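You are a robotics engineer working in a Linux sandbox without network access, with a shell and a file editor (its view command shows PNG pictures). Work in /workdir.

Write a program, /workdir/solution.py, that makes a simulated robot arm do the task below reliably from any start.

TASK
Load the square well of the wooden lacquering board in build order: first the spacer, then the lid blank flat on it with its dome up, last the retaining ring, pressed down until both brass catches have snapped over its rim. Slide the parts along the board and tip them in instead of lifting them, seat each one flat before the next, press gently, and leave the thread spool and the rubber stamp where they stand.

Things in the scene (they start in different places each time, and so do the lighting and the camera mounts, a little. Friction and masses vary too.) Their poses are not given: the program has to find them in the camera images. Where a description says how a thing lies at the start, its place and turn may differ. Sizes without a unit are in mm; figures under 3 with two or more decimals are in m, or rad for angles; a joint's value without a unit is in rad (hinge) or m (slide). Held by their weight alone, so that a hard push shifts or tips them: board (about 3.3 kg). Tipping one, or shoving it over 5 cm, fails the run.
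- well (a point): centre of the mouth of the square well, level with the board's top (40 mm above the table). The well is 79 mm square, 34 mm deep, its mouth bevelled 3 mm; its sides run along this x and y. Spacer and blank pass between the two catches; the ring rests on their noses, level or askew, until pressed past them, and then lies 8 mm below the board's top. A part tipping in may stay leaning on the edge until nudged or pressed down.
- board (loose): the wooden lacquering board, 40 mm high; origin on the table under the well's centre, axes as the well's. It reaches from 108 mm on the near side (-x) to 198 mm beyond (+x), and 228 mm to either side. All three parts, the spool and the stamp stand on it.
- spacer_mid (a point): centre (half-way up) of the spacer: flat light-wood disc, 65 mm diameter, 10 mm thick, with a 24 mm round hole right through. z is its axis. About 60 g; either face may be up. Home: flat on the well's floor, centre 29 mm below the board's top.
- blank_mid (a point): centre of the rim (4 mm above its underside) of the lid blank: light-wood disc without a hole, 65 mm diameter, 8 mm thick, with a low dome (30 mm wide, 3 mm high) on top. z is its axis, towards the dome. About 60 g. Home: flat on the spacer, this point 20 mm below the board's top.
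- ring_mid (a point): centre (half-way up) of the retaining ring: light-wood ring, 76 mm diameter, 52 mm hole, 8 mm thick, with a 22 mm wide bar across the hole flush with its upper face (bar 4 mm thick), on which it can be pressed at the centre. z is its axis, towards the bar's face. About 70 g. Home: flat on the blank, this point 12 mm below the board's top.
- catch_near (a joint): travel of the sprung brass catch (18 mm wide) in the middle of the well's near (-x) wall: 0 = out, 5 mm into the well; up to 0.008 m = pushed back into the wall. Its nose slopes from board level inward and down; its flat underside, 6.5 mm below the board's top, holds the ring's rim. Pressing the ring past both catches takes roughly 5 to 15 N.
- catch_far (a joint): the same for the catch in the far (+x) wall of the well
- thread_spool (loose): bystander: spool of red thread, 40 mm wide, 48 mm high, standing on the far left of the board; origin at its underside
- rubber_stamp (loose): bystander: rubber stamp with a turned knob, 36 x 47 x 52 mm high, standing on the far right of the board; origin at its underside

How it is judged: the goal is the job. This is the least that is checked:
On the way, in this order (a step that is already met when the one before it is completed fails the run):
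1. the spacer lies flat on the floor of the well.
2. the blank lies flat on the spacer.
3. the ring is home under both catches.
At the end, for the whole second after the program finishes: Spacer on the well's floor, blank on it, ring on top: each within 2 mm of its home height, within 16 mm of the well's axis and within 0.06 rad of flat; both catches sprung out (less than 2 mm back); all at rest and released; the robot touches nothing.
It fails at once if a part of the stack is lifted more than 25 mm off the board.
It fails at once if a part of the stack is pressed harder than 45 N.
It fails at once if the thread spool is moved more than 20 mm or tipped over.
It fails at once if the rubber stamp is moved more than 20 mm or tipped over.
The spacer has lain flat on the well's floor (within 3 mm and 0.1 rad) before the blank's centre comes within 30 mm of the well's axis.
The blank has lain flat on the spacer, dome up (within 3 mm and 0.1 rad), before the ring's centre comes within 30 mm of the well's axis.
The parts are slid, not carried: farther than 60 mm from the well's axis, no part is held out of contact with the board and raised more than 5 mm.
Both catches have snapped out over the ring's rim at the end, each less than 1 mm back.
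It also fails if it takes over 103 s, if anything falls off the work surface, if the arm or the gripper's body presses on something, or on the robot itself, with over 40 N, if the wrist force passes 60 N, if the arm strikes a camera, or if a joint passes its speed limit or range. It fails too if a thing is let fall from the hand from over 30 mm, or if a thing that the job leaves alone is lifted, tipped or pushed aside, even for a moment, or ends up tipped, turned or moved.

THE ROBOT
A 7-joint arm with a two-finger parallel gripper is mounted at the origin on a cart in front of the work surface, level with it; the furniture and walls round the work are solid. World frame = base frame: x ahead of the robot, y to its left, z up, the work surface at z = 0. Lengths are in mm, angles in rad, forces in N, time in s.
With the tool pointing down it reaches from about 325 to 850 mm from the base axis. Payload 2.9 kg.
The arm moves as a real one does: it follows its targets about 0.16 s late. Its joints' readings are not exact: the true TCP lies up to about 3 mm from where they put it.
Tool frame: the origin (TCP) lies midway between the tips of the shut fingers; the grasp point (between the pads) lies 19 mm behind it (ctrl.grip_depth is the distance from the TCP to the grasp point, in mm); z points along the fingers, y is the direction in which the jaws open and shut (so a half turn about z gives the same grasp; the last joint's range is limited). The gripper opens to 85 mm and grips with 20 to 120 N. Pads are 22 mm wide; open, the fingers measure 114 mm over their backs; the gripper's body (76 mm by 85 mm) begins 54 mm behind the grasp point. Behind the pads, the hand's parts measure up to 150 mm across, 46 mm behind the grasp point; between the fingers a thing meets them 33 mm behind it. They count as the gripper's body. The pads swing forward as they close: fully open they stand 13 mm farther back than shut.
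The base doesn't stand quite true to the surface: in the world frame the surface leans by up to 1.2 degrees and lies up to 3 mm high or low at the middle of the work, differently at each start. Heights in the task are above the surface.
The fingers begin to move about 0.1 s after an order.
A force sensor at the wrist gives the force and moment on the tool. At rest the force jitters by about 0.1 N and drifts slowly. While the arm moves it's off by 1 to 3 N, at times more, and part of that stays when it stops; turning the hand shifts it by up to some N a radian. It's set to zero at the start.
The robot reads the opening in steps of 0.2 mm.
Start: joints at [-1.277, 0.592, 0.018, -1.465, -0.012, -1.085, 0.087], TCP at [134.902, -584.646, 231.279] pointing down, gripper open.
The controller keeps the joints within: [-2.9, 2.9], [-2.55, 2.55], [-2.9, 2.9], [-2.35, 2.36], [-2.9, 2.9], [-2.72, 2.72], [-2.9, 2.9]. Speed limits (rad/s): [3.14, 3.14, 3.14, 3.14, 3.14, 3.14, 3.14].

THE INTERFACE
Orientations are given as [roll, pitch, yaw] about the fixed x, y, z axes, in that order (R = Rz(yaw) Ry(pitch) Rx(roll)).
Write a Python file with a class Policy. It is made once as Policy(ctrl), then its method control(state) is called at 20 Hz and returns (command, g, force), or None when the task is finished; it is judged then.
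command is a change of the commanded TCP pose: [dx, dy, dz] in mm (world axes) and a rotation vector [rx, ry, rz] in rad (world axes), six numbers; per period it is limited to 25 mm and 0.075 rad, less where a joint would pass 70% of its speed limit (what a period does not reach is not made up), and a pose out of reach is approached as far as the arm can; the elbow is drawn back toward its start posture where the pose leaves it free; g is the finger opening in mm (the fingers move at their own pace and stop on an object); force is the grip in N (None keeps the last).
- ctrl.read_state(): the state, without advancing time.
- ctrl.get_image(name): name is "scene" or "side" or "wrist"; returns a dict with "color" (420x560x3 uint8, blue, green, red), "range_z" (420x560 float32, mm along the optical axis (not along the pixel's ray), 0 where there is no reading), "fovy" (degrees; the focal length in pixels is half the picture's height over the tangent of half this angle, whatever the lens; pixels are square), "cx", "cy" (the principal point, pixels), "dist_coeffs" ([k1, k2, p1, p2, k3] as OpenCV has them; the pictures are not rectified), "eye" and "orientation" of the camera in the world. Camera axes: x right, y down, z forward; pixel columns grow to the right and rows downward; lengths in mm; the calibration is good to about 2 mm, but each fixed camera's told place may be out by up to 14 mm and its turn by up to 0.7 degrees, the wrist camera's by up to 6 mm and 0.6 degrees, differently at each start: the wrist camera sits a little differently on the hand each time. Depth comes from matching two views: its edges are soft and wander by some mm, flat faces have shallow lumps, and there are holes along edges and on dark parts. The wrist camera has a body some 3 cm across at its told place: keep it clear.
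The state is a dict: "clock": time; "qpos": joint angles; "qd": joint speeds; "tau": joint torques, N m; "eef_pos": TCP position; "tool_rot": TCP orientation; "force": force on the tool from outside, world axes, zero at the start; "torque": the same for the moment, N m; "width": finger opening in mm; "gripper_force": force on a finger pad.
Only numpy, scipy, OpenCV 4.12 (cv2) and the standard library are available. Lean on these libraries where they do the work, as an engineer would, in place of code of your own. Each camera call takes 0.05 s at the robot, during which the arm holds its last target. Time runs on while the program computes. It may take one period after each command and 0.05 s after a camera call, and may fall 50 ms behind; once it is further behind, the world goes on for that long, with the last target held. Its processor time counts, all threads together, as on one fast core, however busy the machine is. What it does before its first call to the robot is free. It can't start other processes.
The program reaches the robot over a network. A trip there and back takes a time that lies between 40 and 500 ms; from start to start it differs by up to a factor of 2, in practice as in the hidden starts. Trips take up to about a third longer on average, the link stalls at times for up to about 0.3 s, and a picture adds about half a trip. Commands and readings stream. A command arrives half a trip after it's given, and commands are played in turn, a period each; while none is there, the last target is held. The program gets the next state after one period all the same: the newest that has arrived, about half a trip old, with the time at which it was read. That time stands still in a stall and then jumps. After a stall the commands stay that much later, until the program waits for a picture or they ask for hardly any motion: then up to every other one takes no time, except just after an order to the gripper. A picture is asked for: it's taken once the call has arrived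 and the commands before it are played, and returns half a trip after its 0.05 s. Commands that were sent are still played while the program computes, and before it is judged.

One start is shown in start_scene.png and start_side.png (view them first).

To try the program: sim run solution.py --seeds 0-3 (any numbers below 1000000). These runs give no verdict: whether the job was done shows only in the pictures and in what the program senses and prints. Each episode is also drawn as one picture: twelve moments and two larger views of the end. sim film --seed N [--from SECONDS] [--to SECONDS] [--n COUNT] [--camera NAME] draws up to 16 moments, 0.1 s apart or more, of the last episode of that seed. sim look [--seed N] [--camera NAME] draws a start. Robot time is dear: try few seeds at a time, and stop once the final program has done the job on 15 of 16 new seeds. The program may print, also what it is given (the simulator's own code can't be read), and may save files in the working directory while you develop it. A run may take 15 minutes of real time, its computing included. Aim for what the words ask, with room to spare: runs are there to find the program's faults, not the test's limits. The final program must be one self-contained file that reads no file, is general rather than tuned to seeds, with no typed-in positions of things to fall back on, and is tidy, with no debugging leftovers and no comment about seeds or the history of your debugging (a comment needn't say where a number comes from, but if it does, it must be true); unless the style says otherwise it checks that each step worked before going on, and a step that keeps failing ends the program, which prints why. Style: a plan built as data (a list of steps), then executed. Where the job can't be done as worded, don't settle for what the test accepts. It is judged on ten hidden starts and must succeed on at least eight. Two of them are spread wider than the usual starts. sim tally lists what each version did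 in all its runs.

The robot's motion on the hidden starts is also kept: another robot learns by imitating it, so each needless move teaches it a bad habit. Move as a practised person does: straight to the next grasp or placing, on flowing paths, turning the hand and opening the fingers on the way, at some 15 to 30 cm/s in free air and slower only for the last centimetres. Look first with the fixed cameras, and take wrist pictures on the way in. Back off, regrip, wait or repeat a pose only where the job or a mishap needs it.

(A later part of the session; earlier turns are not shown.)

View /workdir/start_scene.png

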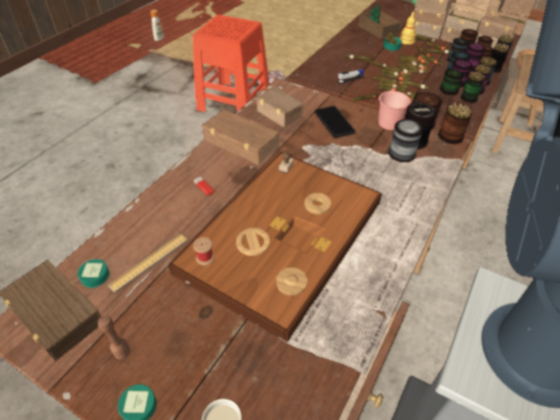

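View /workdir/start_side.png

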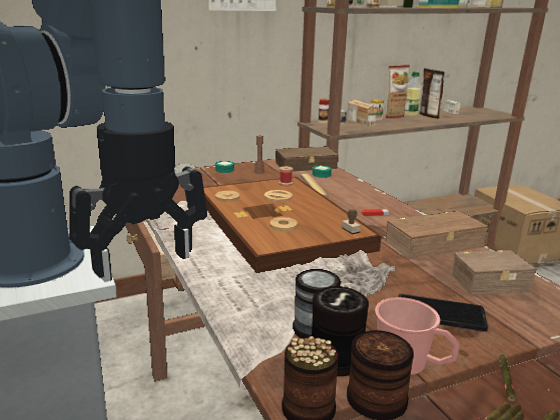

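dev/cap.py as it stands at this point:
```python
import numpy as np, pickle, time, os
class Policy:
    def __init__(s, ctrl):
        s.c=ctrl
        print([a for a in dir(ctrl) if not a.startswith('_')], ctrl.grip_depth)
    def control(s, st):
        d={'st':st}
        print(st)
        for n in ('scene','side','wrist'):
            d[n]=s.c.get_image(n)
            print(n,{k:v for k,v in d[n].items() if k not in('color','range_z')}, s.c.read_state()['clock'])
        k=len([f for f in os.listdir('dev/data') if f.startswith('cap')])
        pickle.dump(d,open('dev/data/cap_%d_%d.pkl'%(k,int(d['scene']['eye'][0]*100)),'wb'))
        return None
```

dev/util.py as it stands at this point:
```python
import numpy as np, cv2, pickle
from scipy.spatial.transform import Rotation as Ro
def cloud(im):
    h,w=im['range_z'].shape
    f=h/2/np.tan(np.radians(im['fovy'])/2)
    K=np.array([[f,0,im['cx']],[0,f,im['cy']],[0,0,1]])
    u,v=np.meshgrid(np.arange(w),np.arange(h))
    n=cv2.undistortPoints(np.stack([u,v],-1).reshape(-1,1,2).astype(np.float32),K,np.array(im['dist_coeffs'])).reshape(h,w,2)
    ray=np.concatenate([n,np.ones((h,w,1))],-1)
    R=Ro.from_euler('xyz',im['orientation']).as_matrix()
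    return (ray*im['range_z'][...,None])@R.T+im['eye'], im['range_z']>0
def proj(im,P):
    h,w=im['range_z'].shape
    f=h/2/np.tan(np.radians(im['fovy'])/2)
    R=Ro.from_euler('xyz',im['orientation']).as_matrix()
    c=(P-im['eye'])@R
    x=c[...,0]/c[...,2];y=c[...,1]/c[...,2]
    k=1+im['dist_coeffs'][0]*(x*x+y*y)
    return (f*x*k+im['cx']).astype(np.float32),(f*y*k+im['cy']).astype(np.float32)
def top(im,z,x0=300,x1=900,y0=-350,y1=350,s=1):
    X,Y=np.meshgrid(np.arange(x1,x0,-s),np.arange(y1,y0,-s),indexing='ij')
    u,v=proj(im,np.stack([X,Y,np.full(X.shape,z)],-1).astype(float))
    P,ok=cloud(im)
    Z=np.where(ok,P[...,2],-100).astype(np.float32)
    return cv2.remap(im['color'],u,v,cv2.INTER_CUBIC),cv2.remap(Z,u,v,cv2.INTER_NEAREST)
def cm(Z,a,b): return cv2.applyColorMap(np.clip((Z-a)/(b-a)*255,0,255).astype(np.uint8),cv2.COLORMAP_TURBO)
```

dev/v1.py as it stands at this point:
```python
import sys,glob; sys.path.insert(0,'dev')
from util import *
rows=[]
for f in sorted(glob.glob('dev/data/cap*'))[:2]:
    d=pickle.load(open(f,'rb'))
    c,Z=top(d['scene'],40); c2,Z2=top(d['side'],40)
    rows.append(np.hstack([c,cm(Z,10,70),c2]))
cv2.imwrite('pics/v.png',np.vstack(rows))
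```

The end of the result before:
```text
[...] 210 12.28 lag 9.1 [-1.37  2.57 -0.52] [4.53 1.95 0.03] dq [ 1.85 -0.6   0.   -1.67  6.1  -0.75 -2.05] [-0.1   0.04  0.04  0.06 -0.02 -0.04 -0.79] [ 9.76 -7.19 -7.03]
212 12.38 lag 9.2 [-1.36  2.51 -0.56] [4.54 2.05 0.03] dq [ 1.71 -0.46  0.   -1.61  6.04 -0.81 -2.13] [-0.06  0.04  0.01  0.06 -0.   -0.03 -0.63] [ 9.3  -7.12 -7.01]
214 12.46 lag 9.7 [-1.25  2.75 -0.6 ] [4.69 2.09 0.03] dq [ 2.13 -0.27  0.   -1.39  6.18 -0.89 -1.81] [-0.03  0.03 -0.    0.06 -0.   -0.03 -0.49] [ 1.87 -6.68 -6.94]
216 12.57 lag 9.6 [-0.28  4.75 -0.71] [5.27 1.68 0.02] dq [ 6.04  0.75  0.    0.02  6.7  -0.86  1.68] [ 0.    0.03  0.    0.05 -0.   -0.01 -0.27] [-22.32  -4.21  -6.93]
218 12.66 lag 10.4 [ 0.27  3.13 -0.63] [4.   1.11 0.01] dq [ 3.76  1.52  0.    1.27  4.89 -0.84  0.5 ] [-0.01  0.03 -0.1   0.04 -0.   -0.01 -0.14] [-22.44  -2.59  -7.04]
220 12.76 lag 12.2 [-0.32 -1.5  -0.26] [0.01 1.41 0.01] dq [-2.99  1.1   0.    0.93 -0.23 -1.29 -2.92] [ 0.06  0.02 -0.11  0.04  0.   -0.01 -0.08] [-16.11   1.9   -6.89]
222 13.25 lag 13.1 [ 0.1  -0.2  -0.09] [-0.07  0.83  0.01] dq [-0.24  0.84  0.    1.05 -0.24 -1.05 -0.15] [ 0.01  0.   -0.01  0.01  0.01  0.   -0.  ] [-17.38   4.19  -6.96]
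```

```bash
cd /workdir; cat > dev/cap.py <<'E'
import pickle
class Policy:
    def __init__(s, ctrl): s.c=ctrl
    def control(s, st):
        im=s.c.get_image('scene'); key=int(im['eye'][0]*1000)
        pickle.dump({'st':st,'scene':im},open('dev/data/sc_%d.pkl'%key,'wb')); print('key',key,st['eef_pos'].round(1))
E
sim run dev/cap.py --seeds 4-27 | grep -E "^seed|key" | paste - - | tee dev/data/keys.txt
cat > dev/v5.py <<'E'
import sys,glob; sys.path.insert(0,'dev')
from util import *
np.set_printoptions(precision=1,suppress=True,linewidth=200)
o=[]
for f in sorted(glob.glob('dev/data/probe*')):
    log,ims=pickle.load(open(f,'rb')); n,im,st,j=ims[-1]
    P,ok=cloud(im); R=Ro.from_euler('xyz',st['tool_rot']).as_matrix(); T=(P-st['eef_pos'])@R
    sl=np.s_[255:325,155:325]
    o.append(cv2.resize(np.vstack([im['color'][sl],cm(np.where(ok,T[...,0],-50)[sl],0,24)]),None,fx=6,fy=6,interpolation=cv2.INTER_NEAREST))
    g=T[ok&(T[...,2]<-6)]
    for z in range(-5,-100,-10):
        s=g[(g[:,2]<z)&(g[:,2]>z-10)]
        if len(s)>20: print(z,np.percentile(s[:,1],[1,99]),np.percentile(s[:,0],[1,50,97]))
cv2.imwrite('pics/v.png',np.hstack(o))
E
python3 dev/v5.py
```

View /workdir/pics/v.png

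```text
seed 4: ran (1.58 s)	    key 259339 [ 136.  -584.3  230.9]
seed 5: ran (1.8 s)	    key 248682 [ 135.2 -581.1  228.9]
seed 6: ran (1.68 s)	    key 270903 [ 135.  -581.2  228.9]
seed 7: ran (1.57 s)	    key 216723 [ 136.3 -584.2  230.9]
seed 8: ran (1.63 s)	    key 234664 [ 136.  -584.3  230.9]
seed 9: ran (1.54 s)	    key 242544 [ 136.  -584.4  230.9]
seed 10: ran (1.67 s)	    key 237224 [ 135.  -581.2  228.9]
seed 11: ran (1.67 s)	    key 219089 [ 135.2 -581.2  228.9]
seed 12: ran (1.61 s)	    key 243129 [ 135.3 -581.2  228.9]
seed 13: ran (1.6 s)	    key 250558 [ 135.  -581.2  228.9]
seed 14: ran (1.65 s)	    key 235537 [ 136.2 -584.3  230.9]
seed 15: ran (1.65 s)	    key 215209 [ 135.3 -581.1  228.9]
seed 16: ran (1.57 s)	    key 240383 [ 136.1 -584.3  230.9]
seed 17: ran (1.57 s)	    key 248090 [ 136.3 -584.3  230.9]
seed 18: ran (1.62 s)	    key 233412 [ 136.4 -584.3  230.9]
seed 19: ran (1.69 s)	    key 233106 [ 135.3 -581.1  228.9]
seed 20: ran (1.67 s)	    key 217524 [ 135.2 -581.2  228.9]
seed 21: ran (1.56 s)	    key 247933 [ 135.9 -584.4  230.9]
seed 22: ran (1.57 s)	    key 221546 [ 136.  -584.3  230.9]
seed 23: ran (1.65 s)	    key 225566 [ 136.2 -584.3  230.9]
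seed 24: ran (1.61 s)	    key 229318 [ 136.4 -584.3  230.9]
seed 25: ran (1.68 s)	    key 242625 [ 135.9 -584.4  230.9]
seed 26: ran (1.56 s)	    key 228448 [ 136.1 -584.3  230.9]
seed 27: ran (1.54 s)	    key 242455 [ 136.1 -583.2  225.2]
-5 [-21.7 126.9] [-52.3  48.1  80.1]
-15 [-46.4 110.2] [-59.9   5.    9.7]
-25 [-65.   95.5] [-49.    5.3   9.8]
-35 [-61.2  83.3] [-33.    5.    9.8]
-45 [-59.5  63.5] [-23.3   9.3  12. ]
-55 [-51.9  55.3] [-13.7   4.1  11.3]
-65 [-54.   60.6] [-11.3  10.2  15.8]
-75 [-52.5  62.5] [ 0.3 10.2 16.1]
-85 [-46.7  63.2] [ 9.1 15.1 16.4]
-5 [-39.1 112.7] [-80.8 -42.9   4.1]
-15 [-50.6 101. ] [-64.3   0.1   4.8]
-25 [-62.   88.3] [-46.6   0.6   4.7]
-35 [-68.6  77.7] [-37.4   0.5   5.9]
-45 [-57.4  57. ] [-24.5   4.6   6.8]
-55 [-53.2  58.1] [-17.4  -1.4   6.5]
-65 [-55.7  61.2] [-14.    5.4  10.9]
-75 [-53.4  61.8] [-0.7  5.7 11.1]
-85 [-20.5  25.2] [ 9.  10.4 11.4]
```

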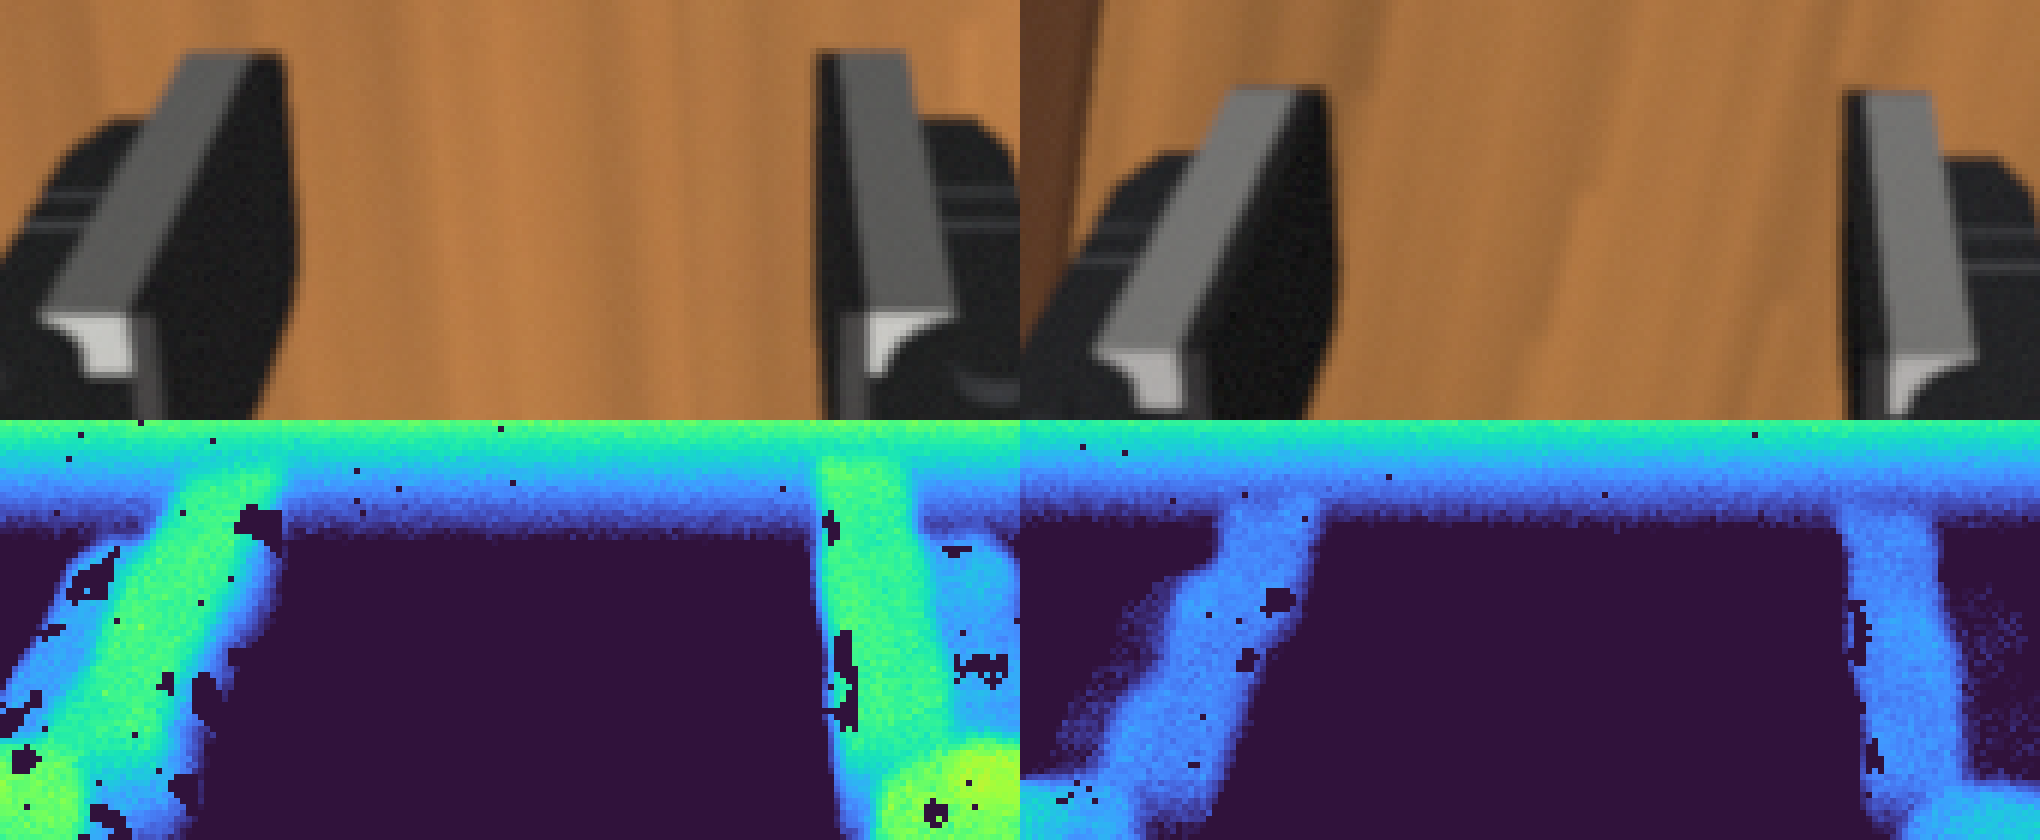

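```bash
cd /workdir; cat > dev/head.py <<'E'
"""Load the well of the lacquering board: spacer, lid blank, retaining ring.

The half-open fingers serve as a fork that slides each disc along the board until it tips into
the well; the shut fingers then press the ring under the catches.  Units: mm, rad, N, s.
"""
from dataclasses import dataclass

import cv2
import numpy as np
from scipy.ndimage import map_coordinates
from scipy.optimize import least_squares, linear_sum_assignment
from scipy.spatial import cKDTree
from scipy.spatial.transform import Rotation

cv2.setNumThreads(1)


@dataclass(frozen=True)
class Part:
    radius: float
    hole: float         # radius of the hole, 0 for none
    thickness: float
    home: float         # height of the upper face at home, from the board's top


PARTS = {
    "spacer": Part(32.5, 12.0, 10.0, -24.0),
    "blank": Part(32.5, 0.0, 8.0, -16.0),
    "ring": Part(38.0, 26.0, 8.0, -8.0),
}

# The board, in its own frame: origin in the middle of the well's mouth, z up.
BOARD_X, BOARD_Y, BOARD_HEIGHT = (-108.0, 198.0), 228.0, 40.0
WELL_HALF, MOUTH_HALF, NOSE_TIP = 39.5, 42.5, 34.5
PLATE_X, PLATE_HALF = 60.2, (13.0, 17.0)        # the brass plates behind the catches

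# The hand.
FORK = 30.0                                     # opening for pushing
PAD_HALF, PAD_LENGTH = 11.0, 37.5
PAD_STRIP = (1.6, 7.1)                          # grey side of a pad, outward from its face
TIP_RISE = 0.6                                  # the tips stand this far back at that opening
MOUNT_AT = np.array([77.76, 15.68, -142.82])    # wrist camera as it is told, in the tool frame
MOUNT_TURN = Rotation.from_euler("xyz", [-18.09, -0.10, 89.96], degrees=True).as_matrix()


class Failure(Exception):
    """A step did not work."""


def heading(angle):
    return np.array([np.cos(angle), np.sin(angle)])


def wrap(angle):
    return (angle + np.pi) % (2 * np.pi) - np.pi


def lifted(xy, z):
    """Points of the plane with a height added."""
    xy = np.asarray(xy, float)
    return np.concatenate([xy, np.broadcast_to(z, xy.shape[:-1])[..., None]], axis=-1)


def fit_plane(points, bands, plane=None):
    """Plane z = a x + b y + c through the bulk of the points, and which points lie on it."""
    basis = lifted(points[:, :2], 1.0)
    plane = np.array([0.0, 0.0, np.median(points[:, 2])]) if plane is None else plane
    for band in bands:
        near = np.abs(basis @ plane - points[:, 2]) < band
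        if near.sum() < 30:
            raise Failure("too few depth readings on a face that should be flat")
        plane = np.linalg.lstsq(basis[near], points[near, 2], rcond=None)[0]
    return plane, near


class Frame:
    """A rigid frame: `turn` and `origin` take its coordinates to the parent's."""

    def __init__(self, turn, origin):
        self.turn, self.origin = turn, np.asarray(origin, float)

    @classmethod
    def on_plane(cls, plane, xy, yaw):
        z = np.array([-plane[0], -plane[1], 1.0])
        x = lifted(heading(yaw), plane[:2] @ heading(yaw))
        axes = np.column_stack([x, np.cross(z, x), z])
        return cls(axes / np.linalg.norm(axes, axis=0), lifted(xy, plane @ lifted(xy, 1.0)))

    @property
    def yaw(self):
        return np.arctan2(self.turn[1, 0], self.turn[0, 0])

    def out(self, points):
        return points @ self.turn.T + self.origin

    def into(self, points):
        return (points - self.origin) @ self.turn

    def __matmul__(self, child):
        return Frame(self.turn @ child.turn, self.out(child.origin))

    def inverse(self):
        return Frame(self.turn.T, self.into(np.zeros(3)))


# ------------------------------------------------------------------------------------ seeing

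class View:
    """One picture, with the camera's pose in the world."""

    def __init__(self, image):
        self.color, self.depth = image["color"].astype(np.float32), image["range_z"]
        self.focal = self.depth.shape[0] / 2 / np.tan(np.radians(image["fovy"]) / 2)
        self.centre = np.array([image["cx"], image["cy"]])
        self.lens = np.asarray(image["dist_coeffs"], float)
        self.pose = Frame(Rotation.from_euler("xyz", image["orientation"]).as_matrix(),
                          image["eye"])

    def pixels(self, points, pose=None):
        ray = (pose or self.pose).into(points)
        x, y = ray[..., 0] / ray[..., 2], ray[..., 1] / ray[..., 2]
        k1, k2, p1, p2, k3 = self.lens
        r2 = x * x + y * y
        gain = 1 + r2 * (k1 + r2 * (k2 + r2 * k3)) + 2 * (p1 * y + p2 * x)
        return np.stack([x * gain + p2 * r2, y * gain + p1 * r2], -1) * self.focal + self.centre

    def camera_points(self, pixels):
        """The depth readings at whole pixels as points in the camera's frame."""
        depth = self.depth[pixels[:, 1], pixels[:, 0]]
        ideal = (pixels[depth > 0, None] - self.centre) / self.focal
        if len(ideal) == 0:
            raise Failure("the camera gives no depth readings")
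        rays = cv2.undistortPoints(ideal, np.eye(3), self.lens)[:, 0]
        return lifted(rays, 1.0) * depth[depth > 0, None]

    def cloud(self, stride):
        rows, cols = self.depth.shape
        grid = np.mgrid[0:cols:stride, 0:rows:stride].reshape(2, -1).T
        return self.pose.out(self.camera_points(grid))

    def shows(self, points):
        """Which points are inside the picture with nothing well in front of them."""
        pixel = self.pixels(points)
        depth = sample(self.depth, pixel, order=0)
        inside = np.all((pixel > 4) & (pixel < np.array(self.depth.shape[::-1]) - 5), axis=-1)
        return inside & (depth > self.pose.into(points)[..., 2] - 6)

    def from_above(self, points):
        """The colours at a grid of points."""
        return cv2.remap(self.color, self.pixels(points).astype(np.float32), None,
                         cv2.INTER_LINEAR, borderMode=cv2.BORDER_REPLICATE)


def sample(channel, pixels, order=1):
    return map_coordinates(channel, [pixels[..., 1], pixels[..., 0]], order=order, mode="nearest")


def brassiness(color):
    """Green over blue: high on brass, low on both kinds of wood."""
    return color[..., 1] - color[..., 0]


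def find_edges(channel, pixels, beyond, reach):
    """The steepest fall of the channel near each pixel, searching towards and away from `beyond`.

    Returns the places, the unit search directions and the falls per pixel.
    """
    normal = beyond - pixels
    normal /= np.linalg.norm(normal, axis=1, keepdims=True)
    steps = np.arange(-reach - 1.0, reach + 1.1, 0.5)
    profile = sample(channel, pixels[:, None] + steps[:, None] * normal[:, None])
    fall = np.maximum(profile[:, :-2] - profile[:, 2:], 0)
    steps = steps[1:-1]
    weight = fall ** 2 * (np.abs(steps - steps[fall.argmax(1), None]) <= 1.5) + 1e-9
    offset = weight @ steps / weight.sum(1)
    return pixels + offset[:, None] * normal, normal, fall.max(1)


def calibrate_mount(view, width):
    """The wrist camera's true pose in the tool frame, from the grey sides of the two pads."""
    def side(y, z):
        y, z = np.broadcast_arrays(y, z)
        points = np.stack([np.full(y.shape, PAD_HALF), width / 2 + y, -TIP_RISE - z], -1)
        return np.concatenate([points.reshape(-1, 3) * [1, sign, 1] for sign in (1, -1)])

    def mount(x):
        return Frame(Rotation.from_rotvec(x[3:6]).as_matrix() @ MOUNT_TURN, MOUNT_AT + x[:3])

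    inner, outer = PAD_STRIP
    along, upper = np.linspace(3, 35, 24), np.linspace(15, 35, 14)
    across = np.linspace(inner + 1.2, outer - 1.2, 5)
    # Each edge with a point just on its darker side: rubber, finger link, and below the bright top.
    edge = np.concatenate([side(inner, along), side(outer, upper), side(across, PAD_LENGTH)])
    dark = np.concatenate([side(inner - 1, along), side(outer + 1, upper),
                           side(across, PAD_LENGTH - 1)])
    spread = np.sign(edge[:, 1:2]) * [0, 1, 0]
    grey = np.log(view.color.min(axis=2) + 10)

    x = np.zeros(7)     # shift, turn, and the error of the opening
    on, off = view.pixels(edge, mount(x)), view.pixels(dark, mount(x))
    reach = 2 * (off - on) / np.linalg.norm(off - on, axis=1, keepdims=True)
    shifts = np.mgrid[-22:23, -22:23].reshape(2, -1).T[:, None]
    contrast = sample(grey, on - reach + shifts, 0) - sample(grey, on + reach + shifts, 0)
    shift = shifts[np.minimum(contrast, 0.6).sum(1).argmax(), 0]
    x[:3] = -MOUNT_TURN[:, :2] @ shift * mount(x).into(edge)[:, 2].mean() / view.focal

    face = side(across[1:4, None], np.linspace(8, 31, 24))
    for reach in (3, 2):
        found, normal, fall = find_edges(grey, view.pixels(edge, mount(x)),
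                                         view.pixels(dark, mount(x)), reach)
        readings = view.camera_points(np.rint(view.pixels(face, mount(x))).astype(int))

        def misfit(x):
            camera = mount(x)
            edges = ((view.pixels(edge + x[6] * spread, camera) - found) * normal).sum(1)
            depths = camera.out(readings)[:, 0] - PAD_HALF
            return np.r_[edges[fall > 0.1] / 0.3, depths / 0.8, x[:3] / 4, x[3:6] / 0.004, x[6]]

        fit = least_squares(misfit, x, loss="soft_l1", x_scale="jac", max_nfev=12)
        x = fit.x
    if np.mean(fall > 0.1) < 0.7 or np.median(np.abs(fit.fun)) > 1.2:
        raise Failure("the finger pads are not to be made out in the wrist picture")
    return mount(x)


def find_board(view):
    """The board's frame, roughly, from a fixed camera: the slab of its size with the well in it."""
    cloud = view.cloud(2)
    reach = np.hypot(cloud[:, 0], cloud[:, 1])
    cloud = cloud[(cloud[:, 0] > 0) & (reach < 950) & (np.abs(cloud[:, 2] - BOARD_HEIGHT) < 24)]
    cell, corner = 6.0, np.array([0.0, -950.0])
    cells = ((cloud[:, :2] - corner) / cell).astype(int)
    filled = np.zeros((160, 320), np.uint8)
    filled[cells[:, 0], cells[:, 1]] = 1
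    filled = cv2.morphologyEx(filled, cv2.MORPH_CLOSE, np.ones((3, 3), np.uint8))
    widest = np.unravel_index(cv2.distanceTransform(filled, cv2.DIST_L2, 3).argmax(), filled.shape)
    middle = cloud[np.linalg.norm(cells - widest, axis=1) < 150 / cell]
    plane, _ = fit_plane(middle, (8, 5, 3, 2.5))

    cells = cells[np.abs(lifted(cloud[:, :2], 1.0) @ plane - cloud[:, 2]) < 14]
    filled[:] = 0
    filled[cells[:, 0], cells[:, 1]] = 1
    filled = cv2.morphologyEx(filled, cv2.MORPH_CLOSE, np.ones((3, 3), np.uint8))
    filled = cv2.morphologyEx(filled, cv2.MORPH_OPEN, np.ones((5, 5), np.uint8))
    outline = max(cv2.findContours(filled, cv2.RETR_EXTERNAL, cv2.CHAIN_APPROX_NONE)[0],
                  key=cv2.contourArea)[:, 0, ::-1]
    centre, size, angle = cv2.minAreaRect(((outline + 0.5) * cell + corner).astype(np.float32))
    yaw = np.radians(angle + (90 if size[0] > size[1] else 0))
    yaw = wrap(2 * yaw) / 2     # the board's x points away from the robot
    rough = Frame.on_plane(plane, centre - np.mean(BOARD_X) * heading(yaw), yaw)

    # The two brass plates pin down the well.
    x, y = grid = np.mgrid[-130:131:2, -90:91:2].astype(np.float32)
    brass = brassiness(view.from_above(rough.out(lifted(np.moveaxis(grid, 0, -1), 0.0))))
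    x, y = x[20:-20, 25:-25], y[20:-20, 25:-25]
    best = (0.0, None, None)
    for turn in np.radians(np.arange(-8, 8.1, 1.0)):
        u, v = x * np.cos(turn) + y * np.sin(turn), y * np.cos(turn) - x * np.sin(turn)
        plates = (np.clip((PLATE_HALF[0] + 1 - np.abs(np.abs(u) - PLATE_X)) / 2, 0, 1)
                  * np.clip((PLATE_HALF[1] + 1 - np.abs(v)) / 2, 0, 1)).astype(np.float32)
        _, score, _, (col, row) = cv2.minMaxLoc(cv2.matchTemplate(brass, plates, cv2.TM_CCOEFF_NORMED))
        if score > best[0]:
            best = (score, 2.0 * np.array([row - 20, col - 25]), turn)
    if best[0] < 0.4:
        raise Failure("the well and its brass plates are not to be found")
    return plane, Frame.on_plane(plane, rough.out(lifted(best[1], 0.0))[:2], yaw + best[2])


def refine_well(view, board, reach):
    """Shift and turn of the well in the board's frame, from the plates' edges; None if unseen."""
    (hx, hy), line = PLATE_HALF, np.linspace(-0.85, 0.85, 14)[:, None]
    normals = np.repeat([[1.0, 0], [-1, 0], [0, 1], [0, -1]], len(line), axis=0)
    rim = (normals + np.tile(line, (4, 1)) * normals[:, ::-1]) * [hx, hy]
    rim, normals = np.r_[rim + [PLATE_X, 0], rim - [PLATE_X, 0]], np.r_[normals, normals]

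    def placed(x, xy):
        turned = xy * np.cos(x[2]) + xy[:, ::-1] * [-1, 1] * np.sin(x[2])
        return board.out(lifted(turned + x[:2], 0.0))

    brass, x = brassiness(view.color), np.zeros(3)
    per_mm = view.focal / view.pose.into(board.origin)[2]
    for mm in (reach, 2.0):
        found, normal, fall = find_edges(brass, view.pixels(placed(x, rim)),
                                         view.pixels(placed(x, rim + normals)),
                                         np.ceil(max(mm * per_mm, 2)))
        seen = view.shows(placed(x, rim)) & (fall > 5)
        seen &= fall > 0.5 * np.percentile(fall[seen], 75) if seen.any() else False
        if min((seen & (normals[:, axis] != 0)).sum() for axis in (0, 1)) < 14:
            return None

        def misfit(x):
            edges = ((view.pixels(placed(x, rim)) - found) * normal).sum(1)
            return np.r_[edges[seen] / 0.5, x[2] / 0.004]

        x = least_squares(misfit, x, loss="cauchy", x_scale="jac", max_nfev=20).x
    return x if np.median(np.abs(misfit(x))) < 1.5 else None


def part_scores(view, board, part, centre, half):
    """How well a part fits around a place on the board: a grid of places and their scores."""
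    cell = 1.5
    pad = int((part.radius + 5) / cell)
    x, y = (np.arange(-n - pad, n + pad + 1) * cell for n in (np.asarray(half) / cell).astype(int))
    grid = np.stack(np.meshgrid(x, y, indexing="ij"), -1) + centre
    blue = np.log(view.from_above(board.out(lifted(grid, part.thickness)))[..., 0] + 10)
    r = np.hypot(*np.mgrid[-pad:pad + 1, -pad:pad + 1]) * cell
    shape = np.clip((part.radius - r) / 3 + 0.5, 0, 1)
    if part is PARTS["ring"]:
        # The bar may lie any way round, so it counts with its share of each circle.
        shape = np.where(r < part.hole, np.arcsin(11 / np.maximum(r, 11)) / (np.pi / 2), shape)
    elif part.hole:
        shape *= np.clip((r - part.hole) / 3 + 0.5, 0, 1)
    scores = cv2.matchTemplate(blue, shape.astype(np.float32), cv2.TM_CCOEFF_NORMED)
    return grid[pad:-pad, pad:-pad], scores


def find_parts(view, board):
    """Where the three parts lie on the board."""
    half = np.array([np.ptp(BOARD_X) / 2, BOARD_Y]) - 26
    maps = [part_scores(view, board, part, [np.mean(BOARD_X), 0], half) for part in PARTS.values()]
    grid, scores = maps[0][0], np.array([score for _, score in maps])
    free, table, places = np.abs(grid).max(axis=-1) > MOUTH_HALF, [], []
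    for _ in PARTS:
        peak = grid.reshape(-1, 2)[np.where(free, scores.max(0), -1).argmax()]
        distance = np.linalg.norm(grid - peak, axis=-1)
        near = scores[:, distance < 6]
        table.append(near.max(1))
        places.append(grid[distance < 6][near.argmax(1)])
        free &= distance > 55
    peaks, kinds = linear_sum_assignment(table, maximize=True)
    if min(table[p][k] for p, k in zip(peaks, kinds)) < 0.5:
        raise Failure("the three parts are not all to be found on the board")
    return {list(PARTS)[k]: places[p][k] for p, k in zip(peaks, kinds)}


def over_board(points, margin):
    return ((points[..., 0] > BOARD_X[0] + margin) & (points[..., 0] < BOARD_X[1] - margin)
            & (np.abs(points[..., 1]) < BOARD_Y - margin))


def find_bystanders(view, board):
    """Points on the tall things that stand on the board."""
    cloud = board.into(view.cloud(1 + 1))
    return cloud[over_board(cloud, -10) & (cloud[:, 2] > 18) & (cloud[:, 2] < 70)]
E
cat > dev/t1.py <<'E'
import sys,glob,pickle,time; sys.path.insert(0,'dev')
from head import *
np.set_printoptions(precision=2,suppress=True,linewidth=200)
tiles=[]
for f in sorted(glob.glob('dev/data/sc_*'))+sorted(glob.glob('dev/data/cap*')):
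    t=time.process_time(); v=View(pickle.load(open(f,'rb'))['scene'])
    plane,b=find_board(v); t1=time.process_time()-t; x=refine_well(v,b,3); 
    if x is not None: b=Frame.on_plane(plane,b.out(lifted(x[:2],0))[:2],b.yaw+x[2])
    P=find_parts(v,b); B=find_bystanders(v,b)
    print(f[9:],'%.3f %.3f'%(t1,time.process_time()-t),b.origin.round(),round(np.degrees(b.yaw),1),x,{k:(round(np.hypot(*p)),round(np.degrees(np.arctan2(p[1],p[0])))) for k,p in P.items()})
    g=np.moveaxis(np.mgrid[220:-130:-1.5,250:-250:-1.5],0,-1); im=v.from_above(b.out(lifted(g,9.))).astype(np.uint8).copy()
    px=lambda p:(int((250-p[1])/1.5),int((220-p[0])/1.5))
    for k,p in P.items(): cv2.circle(im,px(p),int(PARTS[k].radius/1.5),(255,0,0)); cv2.putText(im,k[0],px(p),0,.6,(255,0,0),2)
    for p in B: cv2.circle(im,px(p),1,(0,255,0))
    cv2.rectangle(im,px((42,42)),px((-42,-42)),(255,255,255)); tiles.append(im)
tiles+= [tiles[0]*0]*2
cv2.imwrite('pics/v.png',np.vstack([np.hstack(tiles[i*6:i*6+6]) for i in range(5)]))
for f in sorted(glob.glob('dev/data/probe*')):
    log,ims=pickle.load(open(f,'rb')); plane,b0=find_board(View(ims[0][1]))
    for n,im,st,j in ims:
        if n!='wrist': continue
        v=View(im); t=time.process_time()
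        if st['width']>10:
            m=calibrate_mount(v,st['width'])
        print(j,'%.3f'%(time.process_time()-t),m.origin-MOUNT_AT,np.degrees(Rotation.from_matrix(m.turn@MOUNT_TURN.T).as_rotvec()),end=' ')
        v.pose=v.pose@Frame(MOUNT_TURN,MOUNT_AT).inverse()@m
        c=v.cloud(4); cb=b0.into(c); pl,_=fit_plane(c[over_board(cb,20)&(abs(cb[:,2])<20)],(5,3,2,1.5))
        b=Frame.on_plane(pl,b0.origin[:2],b0.yaw); x=refine_well(v,b,14)
        print(np.degrees(pl[:2]),b.origin[2].round(2),x if x is None else np.r_[x[:2],np.degrees(x[2])])
E
OMP_NUM_THREADS=1 python3 dev/t1.py
```

View /workdir/pics/v.png

```text
sc_215209.pkl 0.030 0.080 [510. -34.  19.] -12.9 [0.24 0.31 0.02] {'blank': (170, 99), 'spacer': (157, 7), 'ring': (144, -89)}
sc_216723.pkl 0.027 0.074 [452. 105.  39.] -8.1 [0.14 0.01 0.02] {'spacer': (141, 109), 'blank': (115, -84), 'ring': (167, -30)}
sc_217524.pkl 0.026 0.072 [462.  17.  49.] 0.4 [-0.17  0.63 -0.01] {'blank': (174, 101), 'spacer': (93, -113), 'ring': (117, -28)}
sc_219089.pkl 0.025 0.067 [556. -77.  33.] -13.2 [-0.11 -0.3  -0.02] {'blank': (154, -46), 'spacer': (84, -11), 'ring': (176, 81)}
sc_221546.pkl 0.024 0.061 [ 513. -107.   27.] 5.5 [ 0.19  0.71 -0.  ] {'blank': (133, -110), 'spacer': (125, -7), 'ring': (160, 97)}
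sc_225566.pkl 0.027 0.073 [519.  65.  39.] -11.4 [ 0.71 -0.14  0.01] {'spacer': (175, 96), 'blank': (172, 26), 'ring': (183, -108)}
sc_228448.pkl 0.026 0.066 [477. -36.  24.] 7.0 [-0.45 -0.84 -0.  ] {'blank': (143, 81), 'spacer': (163, 30), 'ring': (167, -81)}
sc_229318.pkl 0.026 0.071 [518.  96.  43.] 0.7 [ 0.49 -0.9  -0.01] {'blank': (119, -55), 'spacer': (131, 4), 'ring': (114, 52)}
sc_233106.pkl 0.025 0.068 [522.  81.  39.] -12.6 [-0.05 -0.15  0.01] {'blank': (157, 77), 'spacer': (140, -3), 'ring': (103, -109)}
sc_233412.pkl 0.026 0.073 [462. -78.  28.] -12.8 [0.12 0.86 0.01] {'blank': (113, 107), 'spacer': (108, 27), 'ring': (118, -75)}
sc_234664.pkl 0.025 0.074 [524.  85.  45.] 6.9 [-0.93  1.31  0.01] {'spacer': (153, 111), 'blank': (165, -109), 'ring': (87, 2)}
sc_235537.pkl 0.026 0.073 [473.  66.  37.] 13.6 [-0.32 -0.57  0.01] {'blank': (136, 97), 'spacer': (100, 9), 'ring': (115, -57)}
sc_237224.pkl 0.026 0.068 [535.  -1.  42.] 10.5 [-0.84  0.9  -0.  ] {'blank': (119, -1), 'spacer': (153, -93), 'ring': (161, 99)}
sc_240383.pkl 0.026 0.070 [ 508. -102.   27.] -5.0 [0.14 0.1  0.  ] {'spacer': (119, 65), 'blank': (137, -77), 'ring': (144, 2)}
sc_242455.pkl 0.026 0.066 [ 479. -115.   33.] -4.2 [ 0.43  0.55 -0.  ] {'blank': (104, 43), 'spacer': (173, 90), 'ring': (126, -72)}
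sc_242544.pkl 0.027 0.072 [470.  42.  38.] -0.7 [-0.15  0.28  0.  ] {'blank': (161, 84), 'spacer': (124, -102), 'ring': (150, 3)}
sc_242625.pkl 0.024 0.069 [ 486. -157.   30.] -4.2 [ 0.51 -0.43  0.01] {'blank': (163, 26), 'spacer': (101, -117), 'ring': (110, 103)}
sc_243129.pkl 0.025 0.065 [470.  -3.  42.] -9.8 [0.61 0.96 0.  ] {'spacer': (145, 72), 'blank': (174, 33), 'ring': (146, -92)}
sc_247933.pkl 0.026 0.069 [536.  79.  53.] 6.5 [ 0.6   0.4  -0.01] {'blank': (169, 74), 'spacer': (129, -89), 'ring': (121, 38)}
sc_248090.pkl 0.026 0.070 [517. -10.  46.] -3.0 [ 0.15 -0.38 -0.01] {'spacer': (189, 103), 'blank': (101, 6), 'ring': (147, -89)}
sc_248682.pkl 0.025 0.069 [505. 117.  49.] -5.6 [-0.77 -0.66 -0.  ] {'blank': (105, 61), 'spacer': (149, -21), 'ring': (135, -71)}
sc_250558.pkl 0.027 0.070 [528. 108.  48.] -7.1 [ 0.82 -0.17  0.01] {'blank': (183, 80), 'spacer': (97, -103), 'ring': (135, -14)}
sc_259339.pkl 0.026 0.067 [471.  78.  51.] 13.3 [ 0.02 -0.48 -0.01] {'blank': (157, 105), 'spacer': (98, -2), 'ring': (144, -81)}
sc_270903.pkl 0.027 0.073 [532.   8.  50.] -3.1 [-0.54 -0.24 -0.01] {'spacer': (90, 75), 'blank': (104, -7), 'ring': (145, -58)}
cap_0_22850.pkl 0.026 0.070 [473.  25.  37.] 2.3 [0.09 0.69 0.  ] {'blank': (102, 57), 'spacer': (185, 105), 'ring': (92, -66)}
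cap_1_22948.pkl 0.027 0.077 [495.  -9.  31.] -11.8 [ 0.5   0.78 -0.01] {'blank': (156, 33), 'spacer': (147, -79), 'ring': (133, 73)}
cap_2_27242.pkl 0.027 0.073 [489.  -4.  32.] 13.4 [ 1.07  0.61 -0.  ] {'blank': (156, -24), 'spacer': (141, -66), 'ring': (105, 65)}
cap_3_23983.pkl 0.028 0.077 [462. -83.  43.] -10.9 [-0.66  0.18  0.01] {'blank': (116, 31), 'spacer': (122, -84), 'ring': (97, 125)}
80 0.033 [ 1.7  -2.52  3.02] [-0.38  0.03  0.02] [0.94 0.6 ] 33.01 [-5.46 -3.31 -0.43]
90 0.031 [ 1.74 -2.45  2.9 ] [-0.36  0.04  0.03] [0.95 0.57] 33.12 [-5.51 -3.47 -0.44]
120 0.030 [ 1.81 -2.27  2.97] [-0.33 -0.01  0.12] [1.01 0.56] 33.58 None
170 0.000 [ 1.81 -2.27  2.97] [-0.33 -0.01  0.12] [0.75 0.53] 33.27 [-5.33 -3.33 -0.4 ]
220 0.030 [ 1.46 -2.33  3.09] [-0.35  0.1   0.14] [0.94 0.44] 33.19 [-4.41 -3.02 -0.35]
260 0.033 [ 1.6  -2.43  2.85] [-0.38  0.11  0.07] [1.   0.28] 33.86 None
401 0.032 [ 1.62 -2.5   3.01] [-0.39  0.06  0.05] [1.02 0.17] 33.74 None
80 0.034 [ 6.78 -1.82 -0.43] [0.12 0.05 0.12] [-0.03  0.85] 36.26 [ -6.3  -17.21  -0.02]
90 0.031 [ 6.66 -1.82 -0.24] [0.16 0.06 0.09] [0.02 0.85] 36.11 None
120 0.030 [ 6.85 -1.92 -0.23] [ 0.12 -0.02  0.07] [-0.02  0.86] 36.77 None
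170 0.000 [ 6.85 -1.92 -0.23] [ 0.12 -0.02  0.07] [0.02 0.91] 36.17 None
220 0.032 [ 6.63 -1.89 -0.33] [0.1  0.14 0.09] [0.12 1.14] 36.5 [  9.18 -13.41  -0.69]
260 0.034 [ 6.48 -2.17 -0.43] [ 0.02  0.22 -0.01] [0.2  1.06] 37.69 None
401 0.032 [ 6.41 -1.97 -0.04] [0.13 0.15 0.03] [0.09 0.95] 37.33 None
```

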